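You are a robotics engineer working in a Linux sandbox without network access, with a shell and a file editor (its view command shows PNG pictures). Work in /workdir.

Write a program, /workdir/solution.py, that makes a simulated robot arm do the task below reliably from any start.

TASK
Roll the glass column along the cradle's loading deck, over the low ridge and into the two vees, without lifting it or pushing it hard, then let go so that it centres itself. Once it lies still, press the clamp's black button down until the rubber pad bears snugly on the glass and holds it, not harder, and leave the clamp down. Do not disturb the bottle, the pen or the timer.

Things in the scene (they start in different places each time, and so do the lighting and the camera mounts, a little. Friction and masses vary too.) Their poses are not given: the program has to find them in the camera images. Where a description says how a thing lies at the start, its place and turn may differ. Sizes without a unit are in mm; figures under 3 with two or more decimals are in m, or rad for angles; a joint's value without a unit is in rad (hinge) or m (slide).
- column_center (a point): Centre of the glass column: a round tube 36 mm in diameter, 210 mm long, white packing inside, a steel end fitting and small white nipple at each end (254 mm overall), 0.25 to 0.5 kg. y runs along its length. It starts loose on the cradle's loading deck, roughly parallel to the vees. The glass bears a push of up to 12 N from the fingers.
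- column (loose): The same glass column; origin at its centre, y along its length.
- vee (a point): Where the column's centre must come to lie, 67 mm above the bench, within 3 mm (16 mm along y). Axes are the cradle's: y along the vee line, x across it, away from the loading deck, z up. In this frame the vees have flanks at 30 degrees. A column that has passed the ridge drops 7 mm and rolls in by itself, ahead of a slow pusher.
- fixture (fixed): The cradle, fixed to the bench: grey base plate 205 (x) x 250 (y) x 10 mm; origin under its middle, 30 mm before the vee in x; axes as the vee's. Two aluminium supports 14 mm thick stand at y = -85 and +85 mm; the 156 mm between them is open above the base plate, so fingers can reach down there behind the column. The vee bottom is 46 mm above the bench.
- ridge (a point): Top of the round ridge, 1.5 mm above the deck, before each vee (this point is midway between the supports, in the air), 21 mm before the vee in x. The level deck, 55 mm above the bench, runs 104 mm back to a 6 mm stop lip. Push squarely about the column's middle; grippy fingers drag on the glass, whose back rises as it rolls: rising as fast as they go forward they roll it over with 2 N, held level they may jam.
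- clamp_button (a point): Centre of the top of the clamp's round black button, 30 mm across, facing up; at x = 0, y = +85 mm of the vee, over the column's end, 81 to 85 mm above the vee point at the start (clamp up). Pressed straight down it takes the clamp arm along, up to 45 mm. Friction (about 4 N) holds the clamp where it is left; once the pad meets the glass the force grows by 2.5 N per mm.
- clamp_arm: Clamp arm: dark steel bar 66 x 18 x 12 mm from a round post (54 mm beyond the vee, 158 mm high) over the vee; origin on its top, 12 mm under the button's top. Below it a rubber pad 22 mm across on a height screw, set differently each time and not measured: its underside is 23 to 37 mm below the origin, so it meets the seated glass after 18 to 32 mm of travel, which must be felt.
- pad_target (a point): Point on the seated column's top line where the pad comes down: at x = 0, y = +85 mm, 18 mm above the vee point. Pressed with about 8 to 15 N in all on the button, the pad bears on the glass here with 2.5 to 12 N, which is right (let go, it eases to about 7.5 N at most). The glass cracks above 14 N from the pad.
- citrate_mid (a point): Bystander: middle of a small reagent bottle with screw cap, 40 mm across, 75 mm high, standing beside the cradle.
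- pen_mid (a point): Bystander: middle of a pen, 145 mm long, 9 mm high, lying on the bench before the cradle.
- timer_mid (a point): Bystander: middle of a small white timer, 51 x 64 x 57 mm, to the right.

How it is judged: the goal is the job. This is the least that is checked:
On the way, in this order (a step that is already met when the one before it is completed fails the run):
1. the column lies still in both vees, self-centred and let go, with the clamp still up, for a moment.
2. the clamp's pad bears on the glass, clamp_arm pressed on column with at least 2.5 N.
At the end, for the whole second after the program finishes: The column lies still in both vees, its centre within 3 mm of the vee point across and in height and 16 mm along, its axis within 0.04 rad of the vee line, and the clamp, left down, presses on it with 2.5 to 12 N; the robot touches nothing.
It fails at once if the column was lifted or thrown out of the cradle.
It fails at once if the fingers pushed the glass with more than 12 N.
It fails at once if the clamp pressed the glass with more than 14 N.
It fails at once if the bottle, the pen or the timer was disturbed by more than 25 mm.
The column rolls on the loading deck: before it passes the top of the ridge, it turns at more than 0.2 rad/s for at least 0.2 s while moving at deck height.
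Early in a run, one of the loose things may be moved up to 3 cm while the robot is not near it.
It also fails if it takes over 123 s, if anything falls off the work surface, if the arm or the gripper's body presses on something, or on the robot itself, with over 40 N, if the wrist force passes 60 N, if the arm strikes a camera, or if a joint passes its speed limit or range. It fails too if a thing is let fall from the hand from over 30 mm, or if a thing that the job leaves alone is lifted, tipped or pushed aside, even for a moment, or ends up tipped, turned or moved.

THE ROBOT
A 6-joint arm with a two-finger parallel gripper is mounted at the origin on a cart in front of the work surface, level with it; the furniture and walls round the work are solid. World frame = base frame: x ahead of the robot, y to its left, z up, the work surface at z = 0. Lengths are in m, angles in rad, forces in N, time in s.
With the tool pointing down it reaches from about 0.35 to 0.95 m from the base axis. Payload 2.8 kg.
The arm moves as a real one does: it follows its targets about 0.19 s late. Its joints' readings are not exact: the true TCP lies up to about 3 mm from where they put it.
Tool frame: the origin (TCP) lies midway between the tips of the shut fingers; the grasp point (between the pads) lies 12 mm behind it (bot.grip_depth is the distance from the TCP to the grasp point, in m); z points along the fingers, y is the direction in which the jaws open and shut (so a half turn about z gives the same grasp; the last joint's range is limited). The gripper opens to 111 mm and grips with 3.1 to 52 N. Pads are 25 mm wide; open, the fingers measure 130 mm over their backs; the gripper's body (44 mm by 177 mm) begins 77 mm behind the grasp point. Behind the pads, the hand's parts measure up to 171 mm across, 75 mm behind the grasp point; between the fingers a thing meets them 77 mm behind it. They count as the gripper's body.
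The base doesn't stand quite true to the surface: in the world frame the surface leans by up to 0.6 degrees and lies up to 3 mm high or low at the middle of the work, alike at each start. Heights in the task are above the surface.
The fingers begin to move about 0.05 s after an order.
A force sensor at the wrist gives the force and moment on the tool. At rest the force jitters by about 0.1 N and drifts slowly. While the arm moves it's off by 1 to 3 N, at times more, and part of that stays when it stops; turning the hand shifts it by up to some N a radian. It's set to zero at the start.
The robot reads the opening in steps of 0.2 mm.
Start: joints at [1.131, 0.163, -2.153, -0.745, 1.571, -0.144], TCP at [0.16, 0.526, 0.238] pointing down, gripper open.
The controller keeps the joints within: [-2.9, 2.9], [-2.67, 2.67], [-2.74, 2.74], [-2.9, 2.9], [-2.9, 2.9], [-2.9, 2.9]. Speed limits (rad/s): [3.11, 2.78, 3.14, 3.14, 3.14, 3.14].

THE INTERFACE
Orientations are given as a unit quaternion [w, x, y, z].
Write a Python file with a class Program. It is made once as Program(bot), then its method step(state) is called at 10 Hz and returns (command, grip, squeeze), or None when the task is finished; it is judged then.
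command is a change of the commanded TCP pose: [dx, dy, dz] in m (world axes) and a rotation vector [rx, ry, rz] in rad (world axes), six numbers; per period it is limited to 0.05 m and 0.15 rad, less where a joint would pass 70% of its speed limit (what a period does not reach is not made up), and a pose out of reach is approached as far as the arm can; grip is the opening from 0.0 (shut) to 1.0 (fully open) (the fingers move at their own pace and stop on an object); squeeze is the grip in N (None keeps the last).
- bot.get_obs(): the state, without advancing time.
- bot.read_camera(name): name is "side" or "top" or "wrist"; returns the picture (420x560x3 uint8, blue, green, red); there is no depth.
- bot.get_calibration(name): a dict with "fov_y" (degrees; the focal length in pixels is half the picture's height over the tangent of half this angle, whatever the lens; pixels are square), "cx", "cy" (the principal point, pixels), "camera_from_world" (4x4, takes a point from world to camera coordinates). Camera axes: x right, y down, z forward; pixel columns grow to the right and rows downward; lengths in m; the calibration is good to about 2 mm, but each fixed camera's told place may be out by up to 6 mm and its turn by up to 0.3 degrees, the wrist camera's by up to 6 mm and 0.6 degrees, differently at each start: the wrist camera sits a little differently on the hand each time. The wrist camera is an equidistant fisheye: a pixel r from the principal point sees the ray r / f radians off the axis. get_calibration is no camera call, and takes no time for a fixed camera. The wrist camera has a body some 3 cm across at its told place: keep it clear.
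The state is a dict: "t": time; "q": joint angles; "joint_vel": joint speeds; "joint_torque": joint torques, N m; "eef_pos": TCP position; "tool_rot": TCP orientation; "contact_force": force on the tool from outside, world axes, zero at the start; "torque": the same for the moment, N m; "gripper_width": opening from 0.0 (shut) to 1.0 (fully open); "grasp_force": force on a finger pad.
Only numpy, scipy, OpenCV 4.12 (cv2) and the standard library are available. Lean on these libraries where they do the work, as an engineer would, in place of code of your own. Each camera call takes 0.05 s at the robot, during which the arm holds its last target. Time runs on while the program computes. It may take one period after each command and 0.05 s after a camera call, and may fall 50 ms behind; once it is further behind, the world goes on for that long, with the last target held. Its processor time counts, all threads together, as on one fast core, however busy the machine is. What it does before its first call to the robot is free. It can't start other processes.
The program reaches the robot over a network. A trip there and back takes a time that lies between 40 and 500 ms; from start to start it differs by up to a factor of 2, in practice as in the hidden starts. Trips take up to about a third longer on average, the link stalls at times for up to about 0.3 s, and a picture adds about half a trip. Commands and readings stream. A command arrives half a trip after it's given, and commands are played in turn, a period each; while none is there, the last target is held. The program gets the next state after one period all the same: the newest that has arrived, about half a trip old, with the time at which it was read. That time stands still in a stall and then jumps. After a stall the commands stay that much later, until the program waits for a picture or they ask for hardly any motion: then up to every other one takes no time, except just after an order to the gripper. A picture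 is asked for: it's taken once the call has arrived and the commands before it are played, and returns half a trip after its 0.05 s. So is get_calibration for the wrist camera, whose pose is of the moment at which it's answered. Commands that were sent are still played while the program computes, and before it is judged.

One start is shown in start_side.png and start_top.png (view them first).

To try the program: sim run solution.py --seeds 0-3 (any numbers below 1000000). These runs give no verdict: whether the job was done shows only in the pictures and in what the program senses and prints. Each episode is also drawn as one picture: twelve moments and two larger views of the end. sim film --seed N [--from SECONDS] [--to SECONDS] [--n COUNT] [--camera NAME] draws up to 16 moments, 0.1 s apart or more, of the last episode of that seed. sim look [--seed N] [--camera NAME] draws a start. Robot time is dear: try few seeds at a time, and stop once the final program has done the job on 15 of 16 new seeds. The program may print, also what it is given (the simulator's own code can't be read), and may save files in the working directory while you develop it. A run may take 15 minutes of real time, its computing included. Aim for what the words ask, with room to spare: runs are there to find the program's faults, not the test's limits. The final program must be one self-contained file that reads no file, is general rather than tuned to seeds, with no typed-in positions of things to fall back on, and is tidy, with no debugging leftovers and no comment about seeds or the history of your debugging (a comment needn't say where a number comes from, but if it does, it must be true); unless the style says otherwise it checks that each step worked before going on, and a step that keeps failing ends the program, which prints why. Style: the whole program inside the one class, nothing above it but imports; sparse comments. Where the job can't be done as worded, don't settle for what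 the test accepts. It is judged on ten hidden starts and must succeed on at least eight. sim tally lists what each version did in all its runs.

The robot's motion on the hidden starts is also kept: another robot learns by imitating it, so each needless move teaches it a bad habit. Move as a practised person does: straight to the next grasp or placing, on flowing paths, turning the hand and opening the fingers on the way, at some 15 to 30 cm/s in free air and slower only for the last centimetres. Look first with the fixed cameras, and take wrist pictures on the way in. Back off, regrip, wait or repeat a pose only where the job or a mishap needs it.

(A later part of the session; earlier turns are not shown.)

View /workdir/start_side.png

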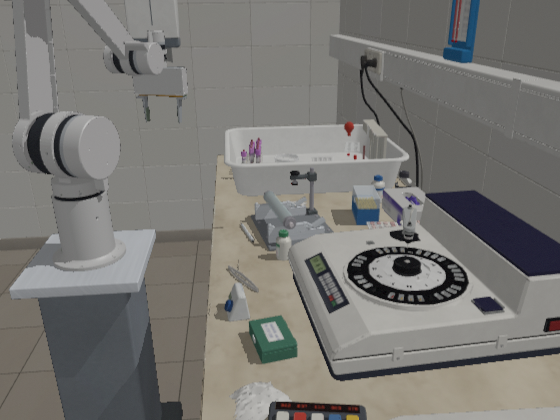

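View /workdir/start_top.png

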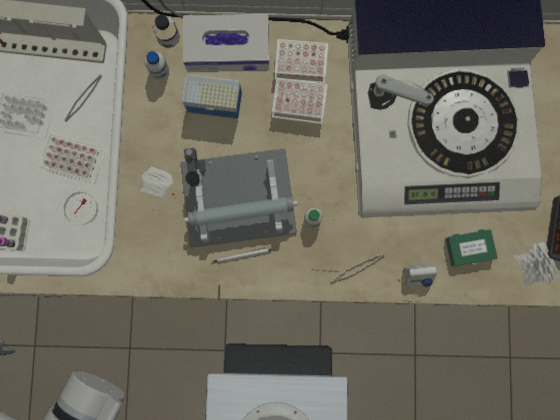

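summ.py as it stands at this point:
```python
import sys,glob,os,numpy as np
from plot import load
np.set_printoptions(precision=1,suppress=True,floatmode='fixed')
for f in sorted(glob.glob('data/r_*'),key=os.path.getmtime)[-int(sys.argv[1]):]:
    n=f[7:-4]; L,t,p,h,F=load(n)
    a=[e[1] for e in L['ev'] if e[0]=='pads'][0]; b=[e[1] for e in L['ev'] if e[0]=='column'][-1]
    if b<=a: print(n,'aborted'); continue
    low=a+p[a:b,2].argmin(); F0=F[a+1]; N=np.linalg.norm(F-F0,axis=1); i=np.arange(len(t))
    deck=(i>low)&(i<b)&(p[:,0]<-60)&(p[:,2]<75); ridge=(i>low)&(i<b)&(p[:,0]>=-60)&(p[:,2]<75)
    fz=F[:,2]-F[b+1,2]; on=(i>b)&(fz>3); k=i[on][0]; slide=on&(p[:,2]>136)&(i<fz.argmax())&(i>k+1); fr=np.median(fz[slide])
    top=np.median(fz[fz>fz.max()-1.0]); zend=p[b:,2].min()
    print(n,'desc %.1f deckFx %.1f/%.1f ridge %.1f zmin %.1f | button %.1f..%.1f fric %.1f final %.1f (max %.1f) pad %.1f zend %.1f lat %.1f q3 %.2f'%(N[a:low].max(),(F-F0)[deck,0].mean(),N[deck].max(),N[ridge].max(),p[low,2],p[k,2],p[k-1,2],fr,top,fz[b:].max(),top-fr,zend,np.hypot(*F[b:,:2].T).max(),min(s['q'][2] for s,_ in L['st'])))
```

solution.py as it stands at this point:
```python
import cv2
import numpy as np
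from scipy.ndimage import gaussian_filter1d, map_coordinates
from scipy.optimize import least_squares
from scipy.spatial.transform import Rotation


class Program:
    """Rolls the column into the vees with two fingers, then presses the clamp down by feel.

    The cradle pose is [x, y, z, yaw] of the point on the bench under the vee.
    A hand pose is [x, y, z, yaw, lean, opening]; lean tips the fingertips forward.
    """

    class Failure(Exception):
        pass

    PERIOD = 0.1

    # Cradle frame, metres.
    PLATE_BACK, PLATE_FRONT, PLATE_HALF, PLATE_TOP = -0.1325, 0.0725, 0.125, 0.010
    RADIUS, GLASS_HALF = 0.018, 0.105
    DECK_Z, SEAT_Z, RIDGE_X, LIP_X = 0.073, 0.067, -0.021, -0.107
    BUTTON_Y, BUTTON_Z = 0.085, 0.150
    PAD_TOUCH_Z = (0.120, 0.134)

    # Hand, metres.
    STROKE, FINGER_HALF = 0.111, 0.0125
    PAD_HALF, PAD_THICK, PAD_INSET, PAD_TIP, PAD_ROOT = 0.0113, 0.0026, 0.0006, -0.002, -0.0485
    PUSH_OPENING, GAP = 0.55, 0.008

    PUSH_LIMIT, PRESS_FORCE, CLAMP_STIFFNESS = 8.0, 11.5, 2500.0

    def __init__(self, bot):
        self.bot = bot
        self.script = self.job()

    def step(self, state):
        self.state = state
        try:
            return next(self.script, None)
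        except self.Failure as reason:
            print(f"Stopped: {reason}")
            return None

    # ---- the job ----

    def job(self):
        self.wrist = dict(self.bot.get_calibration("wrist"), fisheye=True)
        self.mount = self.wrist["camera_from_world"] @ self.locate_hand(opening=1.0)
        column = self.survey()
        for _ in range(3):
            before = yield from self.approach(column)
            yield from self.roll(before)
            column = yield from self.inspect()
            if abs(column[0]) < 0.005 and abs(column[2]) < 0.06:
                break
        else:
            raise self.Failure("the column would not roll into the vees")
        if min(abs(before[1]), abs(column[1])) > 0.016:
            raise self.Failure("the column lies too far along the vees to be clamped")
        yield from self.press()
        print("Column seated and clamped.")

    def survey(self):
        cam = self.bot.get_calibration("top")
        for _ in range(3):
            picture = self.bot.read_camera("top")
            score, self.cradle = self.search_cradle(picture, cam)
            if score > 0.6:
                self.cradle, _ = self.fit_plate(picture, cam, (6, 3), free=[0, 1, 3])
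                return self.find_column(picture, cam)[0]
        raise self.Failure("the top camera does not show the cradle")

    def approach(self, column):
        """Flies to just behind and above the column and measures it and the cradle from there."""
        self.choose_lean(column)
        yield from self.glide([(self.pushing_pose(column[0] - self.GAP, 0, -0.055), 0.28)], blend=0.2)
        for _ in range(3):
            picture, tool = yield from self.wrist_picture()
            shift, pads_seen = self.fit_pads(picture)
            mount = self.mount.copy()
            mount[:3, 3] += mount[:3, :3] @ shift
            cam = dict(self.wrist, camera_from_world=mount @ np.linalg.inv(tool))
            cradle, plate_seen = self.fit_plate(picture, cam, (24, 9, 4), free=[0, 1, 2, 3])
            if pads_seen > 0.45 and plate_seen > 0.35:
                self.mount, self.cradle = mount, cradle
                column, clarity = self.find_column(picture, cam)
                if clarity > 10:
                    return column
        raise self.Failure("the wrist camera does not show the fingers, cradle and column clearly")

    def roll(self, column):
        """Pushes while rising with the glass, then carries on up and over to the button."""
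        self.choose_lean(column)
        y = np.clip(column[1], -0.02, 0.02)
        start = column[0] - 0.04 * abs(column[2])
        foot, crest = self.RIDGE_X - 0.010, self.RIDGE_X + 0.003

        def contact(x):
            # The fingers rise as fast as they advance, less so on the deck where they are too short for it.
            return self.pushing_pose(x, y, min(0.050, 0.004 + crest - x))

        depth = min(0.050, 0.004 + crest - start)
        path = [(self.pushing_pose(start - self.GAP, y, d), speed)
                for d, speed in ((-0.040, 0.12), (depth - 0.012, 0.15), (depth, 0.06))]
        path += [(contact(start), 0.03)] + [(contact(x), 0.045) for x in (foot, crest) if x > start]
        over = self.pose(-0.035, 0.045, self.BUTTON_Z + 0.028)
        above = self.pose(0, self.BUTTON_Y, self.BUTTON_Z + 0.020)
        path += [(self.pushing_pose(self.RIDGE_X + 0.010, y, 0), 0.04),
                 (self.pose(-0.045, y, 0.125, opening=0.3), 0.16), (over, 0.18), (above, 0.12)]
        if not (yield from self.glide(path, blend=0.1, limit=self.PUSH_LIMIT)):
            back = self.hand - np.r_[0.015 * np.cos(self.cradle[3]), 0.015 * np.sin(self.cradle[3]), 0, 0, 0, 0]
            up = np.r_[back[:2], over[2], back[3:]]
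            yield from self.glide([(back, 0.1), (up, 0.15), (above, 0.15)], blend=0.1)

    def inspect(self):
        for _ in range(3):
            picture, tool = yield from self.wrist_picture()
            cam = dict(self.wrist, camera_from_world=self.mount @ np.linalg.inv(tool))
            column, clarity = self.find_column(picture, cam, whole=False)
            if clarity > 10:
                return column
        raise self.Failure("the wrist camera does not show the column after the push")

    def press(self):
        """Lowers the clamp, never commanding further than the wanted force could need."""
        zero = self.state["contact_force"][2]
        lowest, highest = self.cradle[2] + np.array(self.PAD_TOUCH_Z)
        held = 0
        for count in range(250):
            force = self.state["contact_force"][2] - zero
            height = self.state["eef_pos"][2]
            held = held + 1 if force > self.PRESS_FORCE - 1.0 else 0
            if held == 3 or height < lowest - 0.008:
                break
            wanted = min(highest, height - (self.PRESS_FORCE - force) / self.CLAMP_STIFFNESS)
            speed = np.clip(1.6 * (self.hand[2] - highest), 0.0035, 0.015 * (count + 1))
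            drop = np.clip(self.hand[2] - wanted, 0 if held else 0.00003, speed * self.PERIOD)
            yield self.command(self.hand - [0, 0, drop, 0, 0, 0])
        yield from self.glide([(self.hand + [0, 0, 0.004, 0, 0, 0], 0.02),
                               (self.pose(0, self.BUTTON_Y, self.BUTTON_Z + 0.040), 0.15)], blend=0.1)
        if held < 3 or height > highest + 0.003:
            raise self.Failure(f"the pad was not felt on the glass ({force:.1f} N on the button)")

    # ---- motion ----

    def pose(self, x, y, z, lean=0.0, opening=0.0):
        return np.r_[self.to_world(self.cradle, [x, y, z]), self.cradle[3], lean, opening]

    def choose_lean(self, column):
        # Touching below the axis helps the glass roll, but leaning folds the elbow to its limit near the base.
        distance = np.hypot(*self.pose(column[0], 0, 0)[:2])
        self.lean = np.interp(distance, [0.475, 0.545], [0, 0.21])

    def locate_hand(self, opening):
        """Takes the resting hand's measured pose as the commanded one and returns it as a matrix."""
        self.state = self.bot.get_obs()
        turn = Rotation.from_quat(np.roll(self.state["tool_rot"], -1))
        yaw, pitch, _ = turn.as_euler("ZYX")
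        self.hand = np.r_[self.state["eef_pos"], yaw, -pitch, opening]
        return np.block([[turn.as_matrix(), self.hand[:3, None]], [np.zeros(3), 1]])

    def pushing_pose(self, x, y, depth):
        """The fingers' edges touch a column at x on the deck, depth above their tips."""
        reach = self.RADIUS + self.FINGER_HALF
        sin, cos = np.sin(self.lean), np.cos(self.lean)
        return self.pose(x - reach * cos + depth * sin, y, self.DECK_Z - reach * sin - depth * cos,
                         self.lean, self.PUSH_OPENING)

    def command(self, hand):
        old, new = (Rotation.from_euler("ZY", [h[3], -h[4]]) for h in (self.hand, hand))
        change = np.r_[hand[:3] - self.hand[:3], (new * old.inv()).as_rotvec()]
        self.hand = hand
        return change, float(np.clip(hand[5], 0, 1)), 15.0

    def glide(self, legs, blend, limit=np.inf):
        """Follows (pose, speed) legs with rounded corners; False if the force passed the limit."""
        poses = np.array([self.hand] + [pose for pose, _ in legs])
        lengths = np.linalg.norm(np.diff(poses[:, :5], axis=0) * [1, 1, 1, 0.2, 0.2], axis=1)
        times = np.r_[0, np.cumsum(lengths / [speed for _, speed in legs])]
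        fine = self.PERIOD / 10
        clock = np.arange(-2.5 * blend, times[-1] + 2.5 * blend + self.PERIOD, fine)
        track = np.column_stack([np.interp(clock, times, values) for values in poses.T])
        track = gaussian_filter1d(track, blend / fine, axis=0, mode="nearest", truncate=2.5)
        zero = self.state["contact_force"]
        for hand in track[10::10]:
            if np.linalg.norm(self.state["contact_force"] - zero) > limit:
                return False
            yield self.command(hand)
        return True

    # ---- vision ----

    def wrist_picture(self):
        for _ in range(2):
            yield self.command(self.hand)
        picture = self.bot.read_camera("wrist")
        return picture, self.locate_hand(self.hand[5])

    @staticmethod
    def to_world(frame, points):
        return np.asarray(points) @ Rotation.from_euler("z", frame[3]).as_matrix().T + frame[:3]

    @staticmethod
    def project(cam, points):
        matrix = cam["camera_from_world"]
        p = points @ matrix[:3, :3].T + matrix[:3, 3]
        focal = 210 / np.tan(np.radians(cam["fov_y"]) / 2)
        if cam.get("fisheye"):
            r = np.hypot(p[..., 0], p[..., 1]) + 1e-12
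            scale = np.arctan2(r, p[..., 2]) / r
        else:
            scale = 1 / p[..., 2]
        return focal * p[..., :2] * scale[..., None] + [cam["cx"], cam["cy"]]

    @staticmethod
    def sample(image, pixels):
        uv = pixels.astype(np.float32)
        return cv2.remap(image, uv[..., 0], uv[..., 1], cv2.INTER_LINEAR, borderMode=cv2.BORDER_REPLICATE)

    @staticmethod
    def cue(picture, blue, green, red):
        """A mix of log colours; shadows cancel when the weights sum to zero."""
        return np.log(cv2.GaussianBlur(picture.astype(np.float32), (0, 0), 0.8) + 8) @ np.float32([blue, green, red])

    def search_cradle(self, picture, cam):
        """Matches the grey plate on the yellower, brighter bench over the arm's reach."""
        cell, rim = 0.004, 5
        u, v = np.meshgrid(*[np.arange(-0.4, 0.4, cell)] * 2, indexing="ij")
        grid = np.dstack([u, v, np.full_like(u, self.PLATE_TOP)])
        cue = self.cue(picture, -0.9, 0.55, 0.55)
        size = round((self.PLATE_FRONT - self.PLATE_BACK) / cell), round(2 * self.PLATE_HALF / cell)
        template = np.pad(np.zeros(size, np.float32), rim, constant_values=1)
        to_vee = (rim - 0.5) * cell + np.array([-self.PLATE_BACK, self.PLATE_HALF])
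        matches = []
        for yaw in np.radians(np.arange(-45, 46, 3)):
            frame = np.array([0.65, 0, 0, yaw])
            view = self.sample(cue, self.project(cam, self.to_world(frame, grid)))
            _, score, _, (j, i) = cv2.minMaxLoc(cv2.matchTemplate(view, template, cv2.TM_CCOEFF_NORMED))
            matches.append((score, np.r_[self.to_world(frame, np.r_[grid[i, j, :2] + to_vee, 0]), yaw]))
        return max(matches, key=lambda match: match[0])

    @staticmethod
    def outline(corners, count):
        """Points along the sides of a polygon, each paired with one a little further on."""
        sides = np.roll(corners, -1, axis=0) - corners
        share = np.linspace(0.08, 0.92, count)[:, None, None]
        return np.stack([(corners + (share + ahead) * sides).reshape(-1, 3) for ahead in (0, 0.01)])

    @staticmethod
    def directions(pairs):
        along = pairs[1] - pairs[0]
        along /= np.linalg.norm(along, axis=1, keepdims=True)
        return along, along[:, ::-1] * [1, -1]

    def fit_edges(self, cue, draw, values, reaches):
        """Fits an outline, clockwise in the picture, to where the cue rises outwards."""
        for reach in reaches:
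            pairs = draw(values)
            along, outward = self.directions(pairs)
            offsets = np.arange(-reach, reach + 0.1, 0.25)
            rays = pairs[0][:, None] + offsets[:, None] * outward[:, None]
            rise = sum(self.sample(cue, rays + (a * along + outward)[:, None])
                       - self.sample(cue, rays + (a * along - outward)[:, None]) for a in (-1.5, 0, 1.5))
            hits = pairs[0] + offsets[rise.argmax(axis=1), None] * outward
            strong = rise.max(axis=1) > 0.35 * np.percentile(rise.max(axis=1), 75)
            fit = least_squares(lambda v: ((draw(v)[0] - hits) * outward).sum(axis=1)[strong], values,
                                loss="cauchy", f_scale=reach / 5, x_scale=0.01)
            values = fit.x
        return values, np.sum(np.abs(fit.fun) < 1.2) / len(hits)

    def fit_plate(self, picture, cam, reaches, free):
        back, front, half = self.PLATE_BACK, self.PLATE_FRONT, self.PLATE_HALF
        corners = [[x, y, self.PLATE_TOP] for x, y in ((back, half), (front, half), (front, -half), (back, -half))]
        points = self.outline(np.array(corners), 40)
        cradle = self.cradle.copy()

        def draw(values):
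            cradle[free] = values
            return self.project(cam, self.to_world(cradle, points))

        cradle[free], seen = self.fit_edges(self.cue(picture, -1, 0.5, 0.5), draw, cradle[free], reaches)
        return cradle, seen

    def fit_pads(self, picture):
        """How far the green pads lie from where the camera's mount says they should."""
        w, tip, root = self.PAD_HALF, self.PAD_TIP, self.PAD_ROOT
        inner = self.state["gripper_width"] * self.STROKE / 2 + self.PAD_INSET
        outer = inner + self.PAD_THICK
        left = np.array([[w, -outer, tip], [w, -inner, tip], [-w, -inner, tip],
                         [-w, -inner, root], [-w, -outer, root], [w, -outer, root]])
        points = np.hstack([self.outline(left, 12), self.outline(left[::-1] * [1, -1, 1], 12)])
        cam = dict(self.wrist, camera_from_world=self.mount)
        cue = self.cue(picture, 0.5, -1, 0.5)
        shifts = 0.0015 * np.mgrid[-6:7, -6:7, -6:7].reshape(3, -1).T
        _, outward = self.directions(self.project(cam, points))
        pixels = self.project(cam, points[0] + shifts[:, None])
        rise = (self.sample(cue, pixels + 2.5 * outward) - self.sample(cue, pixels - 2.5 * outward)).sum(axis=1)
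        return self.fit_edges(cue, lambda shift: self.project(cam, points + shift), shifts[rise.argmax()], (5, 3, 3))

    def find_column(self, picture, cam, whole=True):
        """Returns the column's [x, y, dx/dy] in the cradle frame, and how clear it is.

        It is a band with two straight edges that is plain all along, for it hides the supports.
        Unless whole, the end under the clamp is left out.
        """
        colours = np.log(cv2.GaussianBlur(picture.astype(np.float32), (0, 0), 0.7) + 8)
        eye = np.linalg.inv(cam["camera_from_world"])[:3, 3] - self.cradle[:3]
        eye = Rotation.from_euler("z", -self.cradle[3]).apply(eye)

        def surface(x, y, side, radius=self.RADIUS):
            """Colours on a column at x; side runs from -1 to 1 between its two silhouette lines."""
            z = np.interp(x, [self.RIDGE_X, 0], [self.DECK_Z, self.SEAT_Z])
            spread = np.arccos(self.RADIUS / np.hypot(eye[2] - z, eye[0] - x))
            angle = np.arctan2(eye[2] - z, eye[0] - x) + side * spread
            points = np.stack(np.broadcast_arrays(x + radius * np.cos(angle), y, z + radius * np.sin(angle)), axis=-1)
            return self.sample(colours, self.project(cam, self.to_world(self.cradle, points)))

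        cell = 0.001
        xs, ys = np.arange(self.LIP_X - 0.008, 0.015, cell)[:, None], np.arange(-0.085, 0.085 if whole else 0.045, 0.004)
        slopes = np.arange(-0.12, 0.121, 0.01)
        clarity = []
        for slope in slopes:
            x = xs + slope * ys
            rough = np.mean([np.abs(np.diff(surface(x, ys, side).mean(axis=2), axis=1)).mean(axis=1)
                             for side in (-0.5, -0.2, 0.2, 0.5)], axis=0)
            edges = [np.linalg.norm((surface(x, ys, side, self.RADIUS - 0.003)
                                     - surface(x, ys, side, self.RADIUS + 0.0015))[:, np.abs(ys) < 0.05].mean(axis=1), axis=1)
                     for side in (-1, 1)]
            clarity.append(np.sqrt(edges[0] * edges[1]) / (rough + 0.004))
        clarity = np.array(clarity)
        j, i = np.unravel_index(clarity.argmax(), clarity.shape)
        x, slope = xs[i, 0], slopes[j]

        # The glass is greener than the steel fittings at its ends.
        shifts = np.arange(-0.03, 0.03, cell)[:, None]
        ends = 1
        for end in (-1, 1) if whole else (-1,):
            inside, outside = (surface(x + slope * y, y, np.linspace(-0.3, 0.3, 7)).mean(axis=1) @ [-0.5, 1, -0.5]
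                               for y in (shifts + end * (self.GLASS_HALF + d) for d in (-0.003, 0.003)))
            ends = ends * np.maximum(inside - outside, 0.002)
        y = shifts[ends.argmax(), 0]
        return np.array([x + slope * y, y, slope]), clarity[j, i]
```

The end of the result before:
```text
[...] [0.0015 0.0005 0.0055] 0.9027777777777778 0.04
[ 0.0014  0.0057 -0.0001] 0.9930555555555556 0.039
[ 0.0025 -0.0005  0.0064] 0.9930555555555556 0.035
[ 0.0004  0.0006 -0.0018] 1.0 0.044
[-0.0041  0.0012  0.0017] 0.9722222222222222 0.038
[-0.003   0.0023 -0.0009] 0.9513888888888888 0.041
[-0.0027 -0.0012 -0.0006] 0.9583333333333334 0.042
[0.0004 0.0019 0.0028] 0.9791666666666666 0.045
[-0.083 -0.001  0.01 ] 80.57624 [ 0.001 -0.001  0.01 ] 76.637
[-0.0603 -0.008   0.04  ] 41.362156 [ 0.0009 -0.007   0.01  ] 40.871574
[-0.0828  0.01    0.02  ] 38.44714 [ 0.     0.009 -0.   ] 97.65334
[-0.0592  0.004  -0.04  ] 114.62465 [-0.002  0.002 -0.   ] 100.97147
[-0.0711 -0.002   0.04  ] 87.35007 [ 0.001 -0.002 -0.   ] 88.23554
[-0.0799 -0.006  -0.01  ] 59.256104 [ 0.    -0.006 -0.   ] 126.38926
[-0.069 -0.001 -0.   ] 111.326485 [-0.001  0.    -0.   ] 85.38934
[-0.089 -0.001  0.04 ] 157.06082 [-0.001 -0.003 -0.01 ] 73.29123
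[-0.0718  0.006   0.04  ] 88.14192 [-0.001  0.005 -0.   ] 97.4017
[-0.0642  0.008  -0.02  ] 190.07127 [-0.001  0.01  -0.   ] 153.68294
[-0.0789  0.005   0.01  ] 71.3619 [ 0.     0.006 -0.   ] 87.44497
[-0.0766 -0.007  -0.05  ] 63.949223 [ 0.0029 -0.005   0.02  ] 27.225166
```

```bash
cd /workdir; python3 - <<'E'
s=open('solution.py').read()
def rep(a,b):
    global s
    assert a in s,a
    s=s.replace(a,b)
rep("abs(column[0]) < 0.005 and abs(column[2]) < 0.06","abs(column[0]) < 0.008 and abs(column[2]) < 0.08")
rep("start = column[0] - 0.04 * abs(column[2])","start = min(column[0] - 0.04 * abs(column[2]), self.RIDGE_X)")
rep("""        yield from self.press()
        print("Column seated and clamped.")
""","""        force = yield from self.press()
        print(f"Column seated {column[0] * 1000:+.0f} mm across and {column[1] * 1000:+.0f} mm along the vees; "
              f"button pressed with {force:.1f} N.")
""")
rep("""N on the button)")
""","""N on the button)")
        return force
""")
rep("""        yield from self.glide([(self.hand + [0, 0, 0.004, 0, 0, 0], 0.02),
                               (self.pose(0, self.BUTTON_Y, self.BUTTON_Z + 0.040), 0.15)], blend=0.1)
""","""        yield from self.glide([(self.hand + [0, 0, 0.004, 0, 0, 0], 0.02),
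                               (self.pose(0, self.BUTTON_Y, self.BUTTON_Z + 0.030), 0.15)], blend=0.1)
""")
open('solution.py','w').write(s)
E
cat > t10.py <<'E'
from solution import *
import pickle,glob
np.set_printoptions(precision=4,suppress=True)
P=Program(None); rng=np.random.default_rng(0)
for f in sorted(glob.glob('data/r_*')):
    L=pickle.load(open(f,'rb'))
    if len(L['pics'])>2:
        im,cam,c,_=L['pics'][1]; E=[]
        for k in range(25):
            P.cradle=c+rng.uniform(-1,1,4)*[.016,.016,.006,.025]; r,q=P.fit_plate(im,cam,(24,9,4),[0,1,2,3]); E.append(np.r_[abs(r-c),1-q])
        print(np.max(E,0), (np.array(E)[:,:3].max(1)>.002).sum())
E
python3 t10.py; sed -n 1,200p solution.py
```

```text
[0.     0.     0.     0.0006 0.4437] 0
[0.     0.     0.     0.0003 0.2812] 0
[0.     0.     0.0001 0.0003 0.2438] 0
[0.     0.     0.0001 0.0002 0.2812] 0
[0.     0.     0.     0.0004 0.2   ] 0
[0.     0.     0.0001 0.0005 0.2688] 0
[0.     0.     0.0001 0.0002 0.275 ] 0
[0.     0.     0.     0.0003 0.4375] 0
[0.     0.0001 0.0001 0.0006 0.2625] 0
[0.     0.     0.0001 0.0005 0.325 ] 0
[0.     0.     0.     0.0002 0.1937] 0
[0.     0.     0.     0.0002 0.2438] 0
import cv2
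import numpy as np
from scipy.ndimage import gaussian_filter1d, map_coordinates
from scipy.optimize import least_squares
from scipy.spatial.transform import Rotation


class Program:
    """Rolls the column into the vees with two fingers, then presses the clamp down by feel.

    The cradle pose is [x, y, z, yaw] of the point on the bench under the vee.
    A hand pose is [x, y, z, yaw, lean, opening]; lean tips the fingertips forward.
    """

    class Failure(Exception):
        pass

    PERIOD = 0.1

    # Cradle frame, metres.
    PLATE_BACK, PLATE_FRONT, PLATE_HALF, PLATE_TOP = -0.1325, 0.0725, 0.125, 0.010
    RADIUS, GLASS_HALF = 0.018, 0.105
    DECK_Z, SEAT_Z, RIDGE_X, LIP_X = 0.073, 0.067, -0.021, -0.107
    BUTTON_Y, BUTTON_Z = 0.085, 0.150
    PAD_TOUCH_Z = (0.120, 0.134)

    # Hand, metres.
    STROKE, FINGER_HALF = 0.111, 0.0125
    PAD_HALF, PAD_THICK, PAD_INSET, PAD_TIP, PAD_ROOT = 0.0113, 0.0026, 0.0006, -0.002, -0.0485
    PUSH_OPENING, GAP = 0.55, 0.008

    PUSH_LIMIT, PRESS_FORCE, CLAMP_STIFFNESS = 8.0, 11.5, 2500.0

    def __init__(self, bot):
        self.bot = bot
        self.script = self.job()

    def step(self, state):
        self.state = state
        try:
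            return next(self.script, None)
        except self.Failure as reason:
            print(f"Stopped: {reason}")
            return None

    # ---- the job ----

    def job(self):
        self.wrist = dict(self.bot.get_calibration("wrist"), fisheye=True)
        self.mount = self.wrist["camera_from_world"] @ self.locate_hand(opening=1.0)
        column = self.survey()
        for _ in range(3):
            before = yield from self.approach(column)
            yield from self.roll(before)
            column = yield from self.inspect()
            if abs(column[0]) < 0.008 and abs(column[2]) < 0.08:
                break
        else:
            raise self.Failure("the column would not roll into the vees")
        if min(abs(before[1]), abs(column[1])) > 0.016:
            raise self.Failure("the column lies too far along the vees to be clamped")
        force = yield from self.press()
        print(f"Column seated {column[0] * 1000:+.0f} mm across and {column[1] * 1000:+.0f} mm along the vees; "
              f"button pressed with {force:.1f} N.")

    def survey(self):
        cam = self.bot.get_calibration("top")
        for _ in range(3):
            picture = self.bot.read_camera("top")
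            score, self.cradle = self.search_cradle(picture, cam)
            if score > 0.6:
                self.cradle, _ = self.fit_plate(picture, cam, (6, 3), free=[0, 1, 3])
                return self.find_column(picture, cam)[0]
        raise self.Failure("the top camera does not show the cradle")

    def approach(self, column):
        """Flies to just behind and above the column and measures it and the cradle from there."""
        self.choose_lean(column)
        yield from self.glide([(self.pushing_pose(column[0] - self.GAP, 0, -0.055), 0.28)], blend=0.2)
        for _ in range(3):
            picture, tool = yield from self.wrist_picture()
            shift, pads_seen = self.fit_pads(picture)
            mount = self.mount.copy()
            mount[:3, 3] += mount[:3, :3] @ shift
            cam = dict(self.wrist, camera_from_world=mount @ np.linalg.inv(tool))
            cradle, plate_seen = self.fit_plate(picture, cam, (24, 9, 4), free=[0, 1, 2, 3])
            if pads_seen > 0.45 and plate_seen > 0.35:
                self.mount, self.cradle = mount, cradle
                column, clarity = self.find_column(picture, cam)
                if clarity > 10:
                    return column
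        raise self.Failure("the wrist camera does not show the fingers, cradle and column clearly")

    def roll(self, column):
        """Pushes while rising with the glass, then carries on up and over to the button."""
        self.choose_lean(column)
        y = np.clip(column[1], -0.02, 0.02)
        start = min(column[0] - 0.04 * abs(column[2]), self.RIDGE_X)
        foot, crest = self.RIDGE_X - 0.010, self.RIDGE_X + 0.003

        def contact(x):
            # The fingers rise as fast as they advance, less so on the deck where they are too short for it.
            return self.pushing_pose(x, y, min(0.050, 0.004 + crest - x))

        depth = min(0.050, 0.004 + crest - start)
        path = [(self.pushing_pose(start - self.GAP, y, d), speed)
                for d, speed in ((-0.040, 0.12), (depth - 0.012, 0.15), (depth, 0.06))]
        path += [(contact(start), 0.03)] + [(contact(x), 0.045) for x in (foot, crest) if x > start]
        over = self.pose(-0.035, 0.045, self.BUTTON_Z + 0.028)
        above = self.pose(0, self.BUTTON_Y, self.BUTTON_Z + 0.020)
        path += [(self.pushing_pose(self.RIDGE_X + 0.010, y, 0), 0.04),
                 (self.pose(-0.045, y, 0.125, opening=0.3), 0.16), (over, 0.18), (above, 0.12)]
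        if not (yield from self.glide(path, blend=0.1, limit=self.PUSH_LIMIT)):
            back = self.hand - np.r_[0.015 * np.cos(self.cradle[3]), 0.015 * np.sin(self.cradle[3]), 0, 0, 0, 0]
            up = np.r_[back[:2], over[2], back[3:]]
            yield from self.glide([(back, 0.1), (up, 0.15), (above, 0.15)], blend=0.1)

    def inspect(self):
        for _ in range(3):
            picture, tool = yield from self.wrist_picture()
            cam = dict(self.wrist, camera_from_world=self.mount @ np.linalg.inv(tool))
            column, clarity = self.find_column(picture, cam, whole=False)
            if clarity > 10:
                return column
        raise self.Failure("the wrist camera does not show the column after the push")

    def press(self):
        """Lowers the clamp, never commanding further than the wanted force could need."""
        zero = self.state["contact_force"][2]
        lowest, highest = self.cradle[2] + np.array(self.PAD_TOUCH_Z)
        held = 0
        for count in range(250):
            force = self.state["contact_force"][2] - zero
            height = self.state["eef_pos"][2]
            held = held + 1 if force > self.PRESS_FORCE - 1.0 else 0
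            if held == 3 or height < lowest - 0.008:
                break
            wanted = min(highest, height - (self.PRESS_FORCE - force) / self.CLAMP_STIFFNESS)
            speed = np.clip(1.6 * (self.hand[2] - highest), 0.0035, 0.015 * (count + 1))
            drop = np.clip(self.hand[2] - wanted, 0 if held else 0.00003, speed * self.PERIOD)
            yield self.command(self.hand - [0, 0, drop, 0, 0, 0])
        yield from self.glide([(self.hand + [0, 0, 0.004, 0, 0, 0], 0.02),
                               (self.pose(0, self.BUTTON_Y, self.BUTTON_Z + 0.030), 0.15)], blend=0.1)
        if held < 3 or height > highest + 0.003:
            raise self.Failure(f"the pad was not felt on the glass ({force:.1f} N on the button)")
        return force

    # ---- motion ----

    def pose(self, x, y, z, lean=0.0, opening=0.0):
        return np.r_[self.to_world(self.cradle, [x, y, z]), self.cradle[3], lean, opening]

    def choose_lean(self, column):
        # Touching below the axis helps the glass roll, but leaning folds the elbow to its limit near the base.
        distance = np.hypot(*self.pose(column[0], 0, 0)[:2])
        self.lean = np.interp(distance, [0.475, 0.545], [0, 0.21])

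    def locate_hand(self, opening):
        """Takes the resting hand's measured pose as the commanded one and returns it as a matrix."""
        self.state = self.bot.get_obs()
        turn = Rotation.from_quat(np.roll(self.state["tool_rot"], -1))
        yaw, pitch, _ = turn.as_euler("ZYX")
        self.hand = np.r_[self.state["eef_pos"], yaw, -pitch, opening]
        return np.block([[turn.as_matrix(), self.hand[:3, None]], [np.zeros(3), 1]])

    def pushing_pose(self, x, y, depth):
        """The fingers' edges touch a column at x on the deck, depth above their tips."""
        reach = self.RADIUS + self.FINGER_HALF
        sin, cos = np.sin(self.lean), np.cos(self.lean)
        return self.pose(x - reach * cos + depth * sin, y, self.DECK_Z - reach * sin - depth * cos,
                         self.lean, self.PUSH_OPENING)

    def command(self, hand):
        old, new = (Rotation.from_euler("ZY", [h[3], -h[4]]) for h in (self.hand, hand))
        change = np.r_[hand[:3] - self.hand[:3], (new * old.inv()).as_rotvec()]
        self.hand = hand
        return change, float(np.clip(hand[5], 0, 1)), 15.0

    def glide(self, legs, blend, limit=np.inf):
        """Follows (pose, speed) legs with rounded corners; False if the force passed the limit."""
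        poses = np.array([self.hand] + [pose for pose, _ in legs])
        lengths = np.linalg.norm(np.diff(poses[:, :5], axis=0) * [1, 1, 1, 0.2, 0.2], axis=1)
        times = np.r_[0, np.cumsum(lengths / [speed for _, speed in legs])]
        fine = self.PERIOD / 10
        clock = np.arange(-2.5 * blend, times[-1] + 2.5 * blend + self.PERIOD, fine)
        track = np.column_stack([np.interp(clock, times, values) for values in poses.T])
        track = gaussian_filter1d(track, blend / fine, axis=0, mode="nearest", truncate=2.5)
        zero = self.state["contact_force"]
        for hand in track[10::10]:
            if np.linalg.norm(self.state["contact_force"] - zero) > limit:
                return False
            yield self.command(hand)
        return True

    # ---- vision ----

    def wrist_picture(self):
        for _ in range(2):
            yield self.command(self.hand)
        picture = self.bot.read_camera("wrist")
```

```bash
cd /workdir; sed -i 's/gaussian_filter1d, map_coordinates/gaussian_filter1d/' solution.py; cat > tail3.py <<'E'


Logged = Program
class Program(Logged):
    def survey(self):
        c = super().survey()
        return c + [0.03 if c[0] < -0.07 else -0.03, 0, 0]
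E
cat solution.py tail.py tail3.py > dev3.py; for s in 3 103; do sim run dev3.py --seeds $s | grep -v -e drawn -e printed -e workdir | sed 's/np.float[0-9]*//;s/array//'; done; python3 summ.py 2
```

```text
seed 3: ran (18.97 s, 0.42 s of it while the program computed)
  peaks (forces smoothed over 0.04 s; joint_speed as a share of its limit): {'wrist_N': 12.03, 'joint_speed': 0.23}
    plate 0.28 (([0.5767, 0.0455, 0.    , 0.0507]), (0.9625))
    column 0.28 (([-0.09 , -0.001,  0.03 ]), (25.206072))
    pads 5.74 (([ 0.0006,  0.0006, -0.0016]), (0.9722222222222222))
    plate 5.74 (([ 0.5761,  0.0481, -0.0035,  0.0446]), (0.7375))
    column 5.74 (([-0.088, -0.001,  0.04 ]), (154.23521))
    column 12.09 (([ 0.   , -0.002, -0.   ]), (75.807686))
    Column seated +0 mm across and -2 mm along the vees; button pressed with 11.6 N.
1 run
seed 103: ran (20.67 s, 0.42 s of it while the program computed)
  peaks (forces smoothed over 0.04 s; joint_speed as a share of its limit): {'wrist_N': 15.55, 'joint_speed': 0.4}
    plate 0.19 (([0.577 , 0.1883, 0.    , 0.2188]), (0.875))
    column 0.19 (([-0.0619, -0.007 , -0.01  ]), (38.485382))
    pads 4.71 (([-0.0022,  0.003 ,  0.0008]), (0.9722222222222222))
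    plate 4.71 (([ 0.5769,  0.1724, -0.0042,  0.2083]), (0.75))
    column 4.71 (([-0.0608, -0.009 , -0.02  ]), (53.6345))
    column 10.45 (([ 0.   , -0.009, -0.   ]), (121.956955))
    Column seated +0 mm across and -9 mm along the vees; button pressed with 12.2 N.
1 run
51026 desc 1.9 deckFx -0.5/1.6 ridge 2.3 zmin 22.1 | button 151.5..153.9 fric 4.4 final 12.0 (max 12.2) pad 7.6 zend 132.1 lat 4.4 q3 -2.67
17942 desc 1.9 deckFx -0.1/1.3 ridge 2.7 zmin 21.3 | button 152.9..155.3 fric 4.4 final 12.2 (max 12.3) pad 7.8 zend 119.3 lat 10.0 q3 -2.61
```

```bash
cd /workdir; sim run solution.py --seeds 200-207 | grep -v -e printed; sim run solution.py --seeds 208-215 | grep -v -e printed
```

```text
seed 200: ran (20.82 s, 0.42 s of it while the program computed)
  peaks (forces smoothed over 0.04 s; joint_speed as a share of its limit): {'wrist_N': 11.2, 'joint_speed': 0.28}
    Column seated +0 mm across and +2 mm along the vees; button pressed with 11.0 N.
seed 201: ran (22.12 s, 0.43 s of it while the program computed)
  peaks (forces smoothed over 0.04 s; joint_speed as a share of its limit): {'wrist_N': 14.03, 'joint_speed': 0.39}
    Column seated -1 mm across and +2 mm along the vees; button pressed with 11.9 N.
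seed 202: ran (18.88 s, 0.41 s of it while the program computed)
  peaks (forces smoothed over 0.04 s; joint_speed as a share of its limit): {'wrist_N': 12.26, 'joint_speed': 0.25}
    Column seated -0 mm across and -2 mm along the vees; button pressed with 11.8 N.
seed 203: ran (21.91 s, 0.42 s of it while the program computed)
  peaks (forces smoothed over 0.04 s; joint_speed as a share of its limit): {'wrist_N': 11.73, 'joint_speed': 0.36}
    Column seated -1 mm across and +9 mm along the vees; button pressed with 10.9 N.
seed 204: ran (20.19 s, 0.36 s of it while the program computed)
  peaks (forces smoothed over 0.04 s; joint_speed as a share of its limit): {'wrist_N': 13.13, 'joint_speed': 0.34}
    Column seated +0 mm across and -5 mm along the vees; button pressed with 11.9 N.
seed 205: ran (20.47 s, 0.42 s of it while the program computed)
  peaks (forces smoothed over 0.04 s; joint_speed as a share of its limit): {'wrist_N': 13.37, 'joint_speed': 0.29}
    Column seated -2 mm across and -8 mm along the vees; button pressed with 11.9 N.
seed 206: ran (18.62 s, 0.44 s of it while the program computed)
  peaks (forces smoothed over 0.04 s; joint_speed as a share of its limit): {'wrist_N': 13.02, 'joint_speed': 0.27}
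    Column seated +0 mm across and -8 mm along the vees; button pressed with 12.0 N.
seed 207: ran (20.6 s, 0.42 s of it while the program computed)
  peaks (forces smoothed over 0.04 s; joint_speed as a share of its limit): {'wrist_N': 14.3, 'joint_speed': 0.38}
    Column seated +0 mm across and +0 mm along the vees; button pressed with 12.0 N.
seed 200 drawn, picture: /workdir/pics/film_32_200.png
seed 201 drawn, picture: /workdir/pics/film_32_201.png
seed 202 drawn, picture: /workdir/pics/film_32_202.png
seed 203 drawn, picture: /workdir/pics/film_32_203.png
seed 204 drawn, picture: /workdir/pics/film_32_204.png
seed 205 drawn, picture: /workdir/pics/film_32_205.png
seed 206 drawn, picture: /workdir/pics/film_32_206.png
seed 207 drawn, picture: /workdir/pics/film_32_207.png
8 run
seed 208: ran (18.56 s, 0.42 s of it while the program computed)
  peaks (forces smoothed over 0.04 s; joint_speed as a share of its limit): {'wrist_N': 10.8, 'joint_speed': 0.37}
    Column seated +0 mm across and +8 mm along the vees; button pressed with 10.8 N.
seed 209: ran (20.83 s, 0.42 s of it while the program computed)
  peaks (forces smoothed over 0.04 s; joint_speed as a share of its limit): {'wrist_N': 12.15, 'joint_speed': 0.33}
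    Column seated +0 mm across and +8 mm along the vees; button pressed with 11.5 N.
seed 210: ran (20.73 s, 0.44 s of it while the program computed)
  peaks (forces smoothed over 0.04 s; joint_speed as a share of its limit): {'wrist_N': 11.67, 'joint_speed': 0.24}
    Column seated +0 mm across and +1 mm along the vees; button pressed with 11.6 N.
seed 211: ran (20.72 s, 0.45 s of it while the program computed)
  peaks (forces smoothed over 0.04 s; joint_speed as a share of its limit): {'wrist_N': 14.89, 'joint_speed': 0.38}
    Column seated +0 mm across and +10 mm along the vees; button pressed with 12.5 N.
seed 212: ran (19.87 s, 0.42 s of it while the program computed)
  peaks (forces smoothed over 0.04 s; joint_speed as a share of its limit): {'wrist_N': 13.26, 'joint_speed': 0.25}
    Column seated +0 mm across and -9 mm along the vees; button pressed with 12.1 N.
seed 213: ran (17.88 s, 0.43 s of it while the program computed)
  peaks (forces smoothed over 0.04 s; joint_speed as a share of its limit): {'wrist_N': 12.33, 'joint_speed': 0.24}
    Column seated -1 mm across and +8 mm along the vees; button pressed with 11.7 N.
seed 214: ran (18.69 s, 0.42 s of it while the program computed)
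  peaks (forces smoothed over 0.04 s; joint_speed as a share of its limit): {'wrist_N': 11.36, 'joint_speed': 0.27}
    Column seated -1 mm across and +4 mm along the vees; button pressed with 11.3 N.
seed 215: ran (22.02 s, 0.41 s of it while the program computed)
  peaks (forces smoothed over 0.04 s; joint_speed as a share of its limit): {'wrist_N': 13.59, 'joint_speed': 0.28}
    Column seated +1 mm across and -10 mm along the vees; button pressed with 12.0 N.
seed 208 drawn, picture: /workdir/pics/film_40_208.png
seed 209 drawn, picture: /workdir/pics/film_40_209.png
seed 210 drawn, picture: /workdir/pics/film_40_210.png
seed 211 drawn, picture: /workdir/pics/film_40_211.png
seed 212 drawn, picture: /workdir/pics/film_40_212.png
seed 213 drawn, picture: /workdir/pics/film_40_213.png
seed 214 drawn, picture: /workdir/pics/film_40_214.png
seed 215 drawn, picture: /workdir/pics/film_40_215.png
8 run
```

```bash
cd /workdir; python3 -c "
import cv2,numpy as np,glob
I=[cv2.imread(glob.glob(f'pics/film_*_{k}.png')[0]) for k in range(200,216)]
o=[np.hstack([cv2.resize(i[55:145,120:210],(240,240),interpolation=cv2.INTER_CUBIC)[:, 20:220],cv2.resize(i[505:595,1020:1110],(240,240),interpolation=cv2.INTER_CUBIC)[:, 20:220],i[780:1020,230:500]]) for i in I]
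o+= [o[0]*0]*2
cv2.imwrite('a.png',np.vstack([np.hstack(o[k:k+3]) for k in range(0,18,3)]))"; sim film --seed 211 --from 18.5 --to 20.7 --n 4 --camera side; sim tally | tail -8; sed -n 196,340p solution.py
```

View /workdir/a.png

```text
picture: /workdir/pics/part_2_211.png
version 2, probe2.py: 3 runs, on seeds 0-2; peak wrist force 1 N, highest fall 0 mm, largest shift of a thing to be left alone 0 mm
version 3, dev.py: 2 runs, on seeds 0-1; peak wrist force 14 N, highest fall 1 mm, largest shift of a thing to be left alone 0 mm
version 4, dev.py: 4 runs, on seeds 1-4; peak wrist force 12 N, highest fall 1 mm, largest shift of a thing to be left alone 0 mm
version 5, dev2.py: 2 runs, on seeds 1,3; peak wrist force 10 N, highest fall 1 mm, largest shift of a thing to be left alone 0 mm
version 6, dev.py: 8 runs, on seeds 100-107; peak wrist force 15 N, highest fall 1 mm, largest shift of a thing to be left alone 0 mm
version 7, dev.py: 1 runs, on seeds 103; peak wrist force 1 N, highest fall 0 mm, largest shift of a thing to be left alone 0 mm
version 8, dev3.py: 2 runs, on seeds 3,103; peak wrist force 16 N, highest fall 1 mm, largest shift of a thing to be left alone 0 mm
version 9, solution.py as it stands: 16 runs, on seeds 200-215; peak wrist force 15 N, highest fall 1 mm, largest shift of a thing to be left alone 0 mm

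    def wrist_picture(self):
        for _ in range(2):
            yield self.command(self.hand)
        picture = self.bot.read_camera("wrist")
        return picture, self.locate_hand(self.hand[5])

    @staticmethod
    def to_world(frame, points):
        return np.asarray(points) @ Rotation.from_euler("z", frame[3]).as_matrix().T + frame[:3]

    @staticmethod
    def project(cam, points):
        matrix = cam["camera_from_world"]
        p = points @ matrix[:3, :3].T + matrix[:3, 3]
        focal = 210 / np.tan(np.radians(cam["fov_y"]) / 2)
        if cam.get("fisheye"):
            r = np.hypot(p[..., 0], p[..., 1]) + 1e-12
            scale = np.arctan2(r, p[..., 2]) / r
        else:
            scale = 1 / p[..., 2]
        return focal * p[..., :2] * scale[..., None] + [cam["cx"], cam["cy"]]

    @staticmethod
    def sample(image, pixels):
        uv = pixels.astype(np.float32)
        return cv2.remap(image, uv[..., 0], uv[..., 1], cv2.INTER_LINEAR, borderMode=cv2.BORDER_REPLICATE)

    @staticmethod
    def cue(picture, blue, green, red):
        """A mix of log colours; shadows cancel when the weights sum to zero."""
        return np.log(cv2.GaussianBlur(picture.astype(np.float32), (0, 0), 0.8) + 8) @ np.float32([blue, green, red])

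    def search_cradle(self, picture, cam):
        """Matches the grey plate on the yellower, brighter bench over the arm's reach."""
        cell, rim = 0.004, 5
        u, v = np.meshgrid(*[np.arange(-0.4, 0.4, cell)] * 2, indexing="ij")
        grid = np.dstack([u, v, np.full_like(u, self.PLATE_TOP)])
        cue = self.cue(picture, -0.9, 0.55, 0.55)
        size = round((self.PLATE_FRONT - self.PLATE_BACK) / cell), round(2 * self.PLATE_HALF / cell)
        template = np.pad(np.zeros(size, np.float32), rim, constant_values=1)
        to_vee = (rim - 0.5) * cell + np.array([-self.PLATE_BACK, self.PLATE_HALF])
        matches = []
        for yaw in np.radians(np.arange(-45, 46, 3)):
            frame = np.array([0.65, 0, 0, yaw])
            view = self.sample(cue, self.project(cam, self.to_world(frame, grid)))
            _, score, _, (j, i) = cv2.minMaxLoc(cv2.matchTemplate(view, template, cv2.TM_CCOEFF_NORMED))
            matches.append((score, np.r_[self.to_world(frame, np.r_[grid[i, j, :2] + to_vee, 0]), yaw]))
        return max(matches, key=lambda match: match[0])

    @staticmethod
    def outline(corners, count):
        """Points along the sides of a polygon, each paired with one a little further on."""
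        sides = np.roll(corners, -1, axis=0) - corners
        share = np.linspace(0.08, 0.92, count)[:, None, None]
        return np.stack([(corners + (share + ahead) * sides).reshape(-1, 3) for ahead in (0, 0.01)])

    @staticmethod
    def directions(pairs):
        along = pairs[1] - pairs[0]
        along /= np.linalg.norm(along, axis=1, keepdims=True)
        return along, along[:, ::-1] * [1, -1]

    def fit_edges(self, cue, draw, values, reaches):
        """Fits an outline, clockwise in the picture, to where the cue rises outwards."""
        for reach in reaches:
            pairs = draw(values)
            along, outward = self.directions(pairs)
            offsets = np.arange(-reach, reach + 0.1, 0.25)
            rays = pairs[0][:, None] + offsets[:, None] * outward[:, None]
            rise = sum(self.sample(cue, rays + (a * along + outward)[:, None])
                       - self.sample(cue, rays + (a * along - outward)[:, None]) for a in (-1.5, 0, 1.5))
            hits = pairs[0] + offsets[rise.argmax(axis=1), None] * outward
            strong = rise.max(axis=1) > 0.35 * np.percentile(rise.max(axis=1), 75)
            fit = least_squares(lambda v: ((draw(v)[0] - hits) * outward).sum(axis=1)[strong], values,
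                                loss="cauchy", f_scale=reach / 5, x_scale=0.01)
            values = fit.x
        return values, np.sum(np.abs(fit.fun) < 1.2) / len(hits)

    def fit_plate(self, picture, cam, reaches, free):
        back, front, half = self.PLATE_BACK, self.PLATE_FRONT, self.PLATE_HALF
        corners = [[x, y, self.PLATE_TOP] for x, y in ((back, half), (front, half), (front, -half), (back, -half))]
        points = self.outline(np.array(corners), 40)
        cradle = self.cradle.copy()

        def draw(values):
            cradle[free] = values
            return self.project(cam, self.to_world(cradle, points))

        cradle[free], seen = self.fit_edges(self.cue(picture, -1, 0.5, 0.5), draw, cradle[free], reaches)
        return cradle, seen

    def fit_pads(self, picture):
        """How far the green pads lie from where the camera's mount says they should."""
        w, tip, root = self.PAD_HALF, self.PAD_TIP, self.PAD_ROOT
        inner = self.state["gripper_width"] * self.STROKE / 2 + self.PAD_INSET
        outer = inner + self.PAD_THICK
        left = np.array([[w, -outer, tip], [w, -inner, tip], [-w, -inner, tip],
                         [-w, -inner, root], [-w, -outer, root], [w, -outer, root]])
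        points = np.hstack([self.outline(left, 12), self.outline(left[::-1] * [1, -1, 1], 12)])
        cam = dict(self.wrist, camera_from_world=self.mount)
        cue = self.cue(picture, 0.5, -1, 0.5)
        shifts = 0.0015 * np.mgrid[-6:7, -6:7, -6:7].reshape(3, -1).T
        _, outward = self.directions(self.project(cam, points))
        pixels = self.project(cam, points[0] + shifts[:, None])
        rise = (self.sample(cue, pixels + 2.5 * outward) - self.sample(cue, pixels - 2.5 * outward)).sum(axis=1)
        return self.fit_edges(cue, lambda shift: self.project(cam, points + shift), shifts[rise.argmax()], (5, 3, 3))

    def find_column(self, picture, cam, whole=True):
        """Returns the column's [x, y, dx/dy] in the cradle frame, and how clear it is.

        It is a band with two straight edges that is plain all along, for it hides the supports.
        Unless whole, the end under the clamp is left out.
        """
        colours = np.log(cv2.GaussianBlur(picture.astype(np.float32), (0, 0), 0.7) + 8)
        eye = np.linalg.inv(cam["camera_from_world"])[:3, 3] - self.cradle[:3]
        eye = Rotation.from_euler("z", -self.cradle[3]).apply(eye)

        def surface(x, y, side, radius=self.RADIUS):
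            """Colours on a column at x; side runs from -1 to 1 between its two silhouette lines."""
            z = np.interp(x, [self.RIDGE_X, 0], [self.DECK_Z, self.SEAT_Z])
            spread = np.arccos(self.RADIUS / np.hypot(eye[2] - z, eye[0] - x))
            angle = np.arctan2(eye[2] - z, eye[0] - x) + side * spread
            points = np.stack(np.broadcast_arrays(x + radius * np.cos(angle), y, z + radius * np.sin(angle)), axis=-1)
            return self.sample(colours, self.project(cam, self.to_world(self.cradle, points)))

        cell = 0.001
        xs, ys = np.arange(self.LIP_X - 0.008, 0.015, cell)[:, None], np.arange(-0.085, 0.085 if whole else 0.045, 0.004)
        slopes = np.arange(-0.12, 0.121, 0.01)
        clarity = []
        for slope in slopes:
            x = xs + slope * ys
            rough = np.mean([np.abs(np.diff(surface(x, ys, side).mean(axis=2), axis=1)).mean(axis=1)
                             for side in (-0.5, -0.2, 0.2, 0.5)], axis=0)
            edges = [np.linalg.norm((surface(x, ys, side, self.RADIUS - 0.003)
                                     - surface(x, ys, side, self.RADIUS + 0.0015))[:, np.abs(ys) < 0.05].mean(axis=1), axis=1)
                     for side in (-1, 1)]
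            clarity.append(np.sqrt(edges[0] * edges[1]) / (rough + 0.004))
        clarity = np.array(clarity)
        j, i = np.unravel_index(clarity.argmax(), clarity.shape)
        x, slope = xs[i, 0], slopes[j]

        # The glass is greener than the steel fittings at its ends.
        shifts = np.arange(-0.03, 0.03, cell)[:, None]
        ends = 1
```

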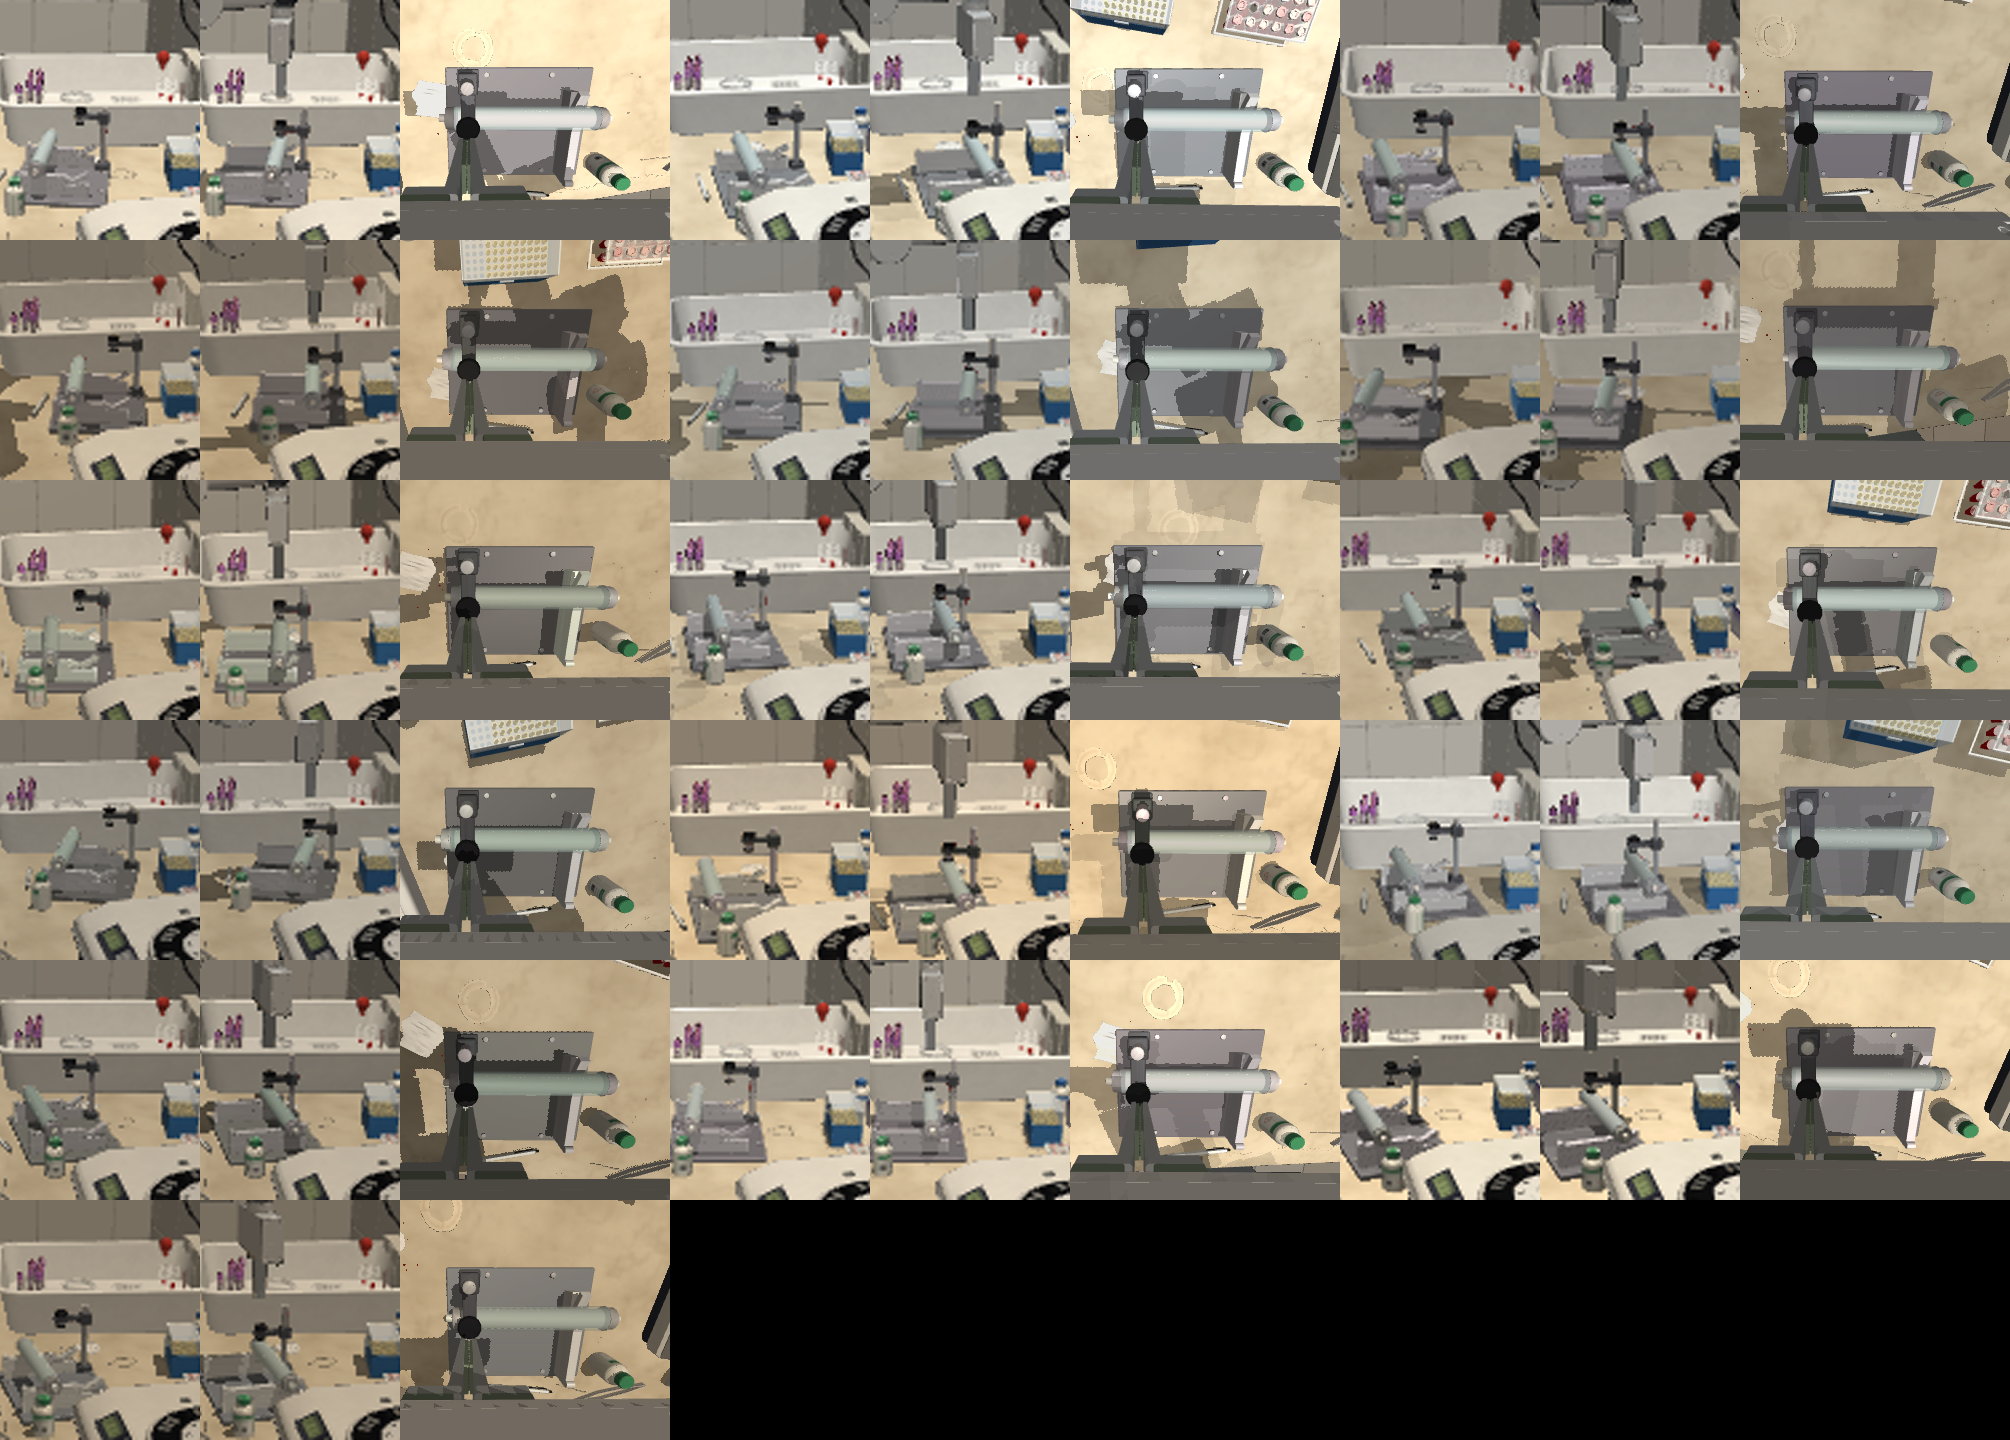

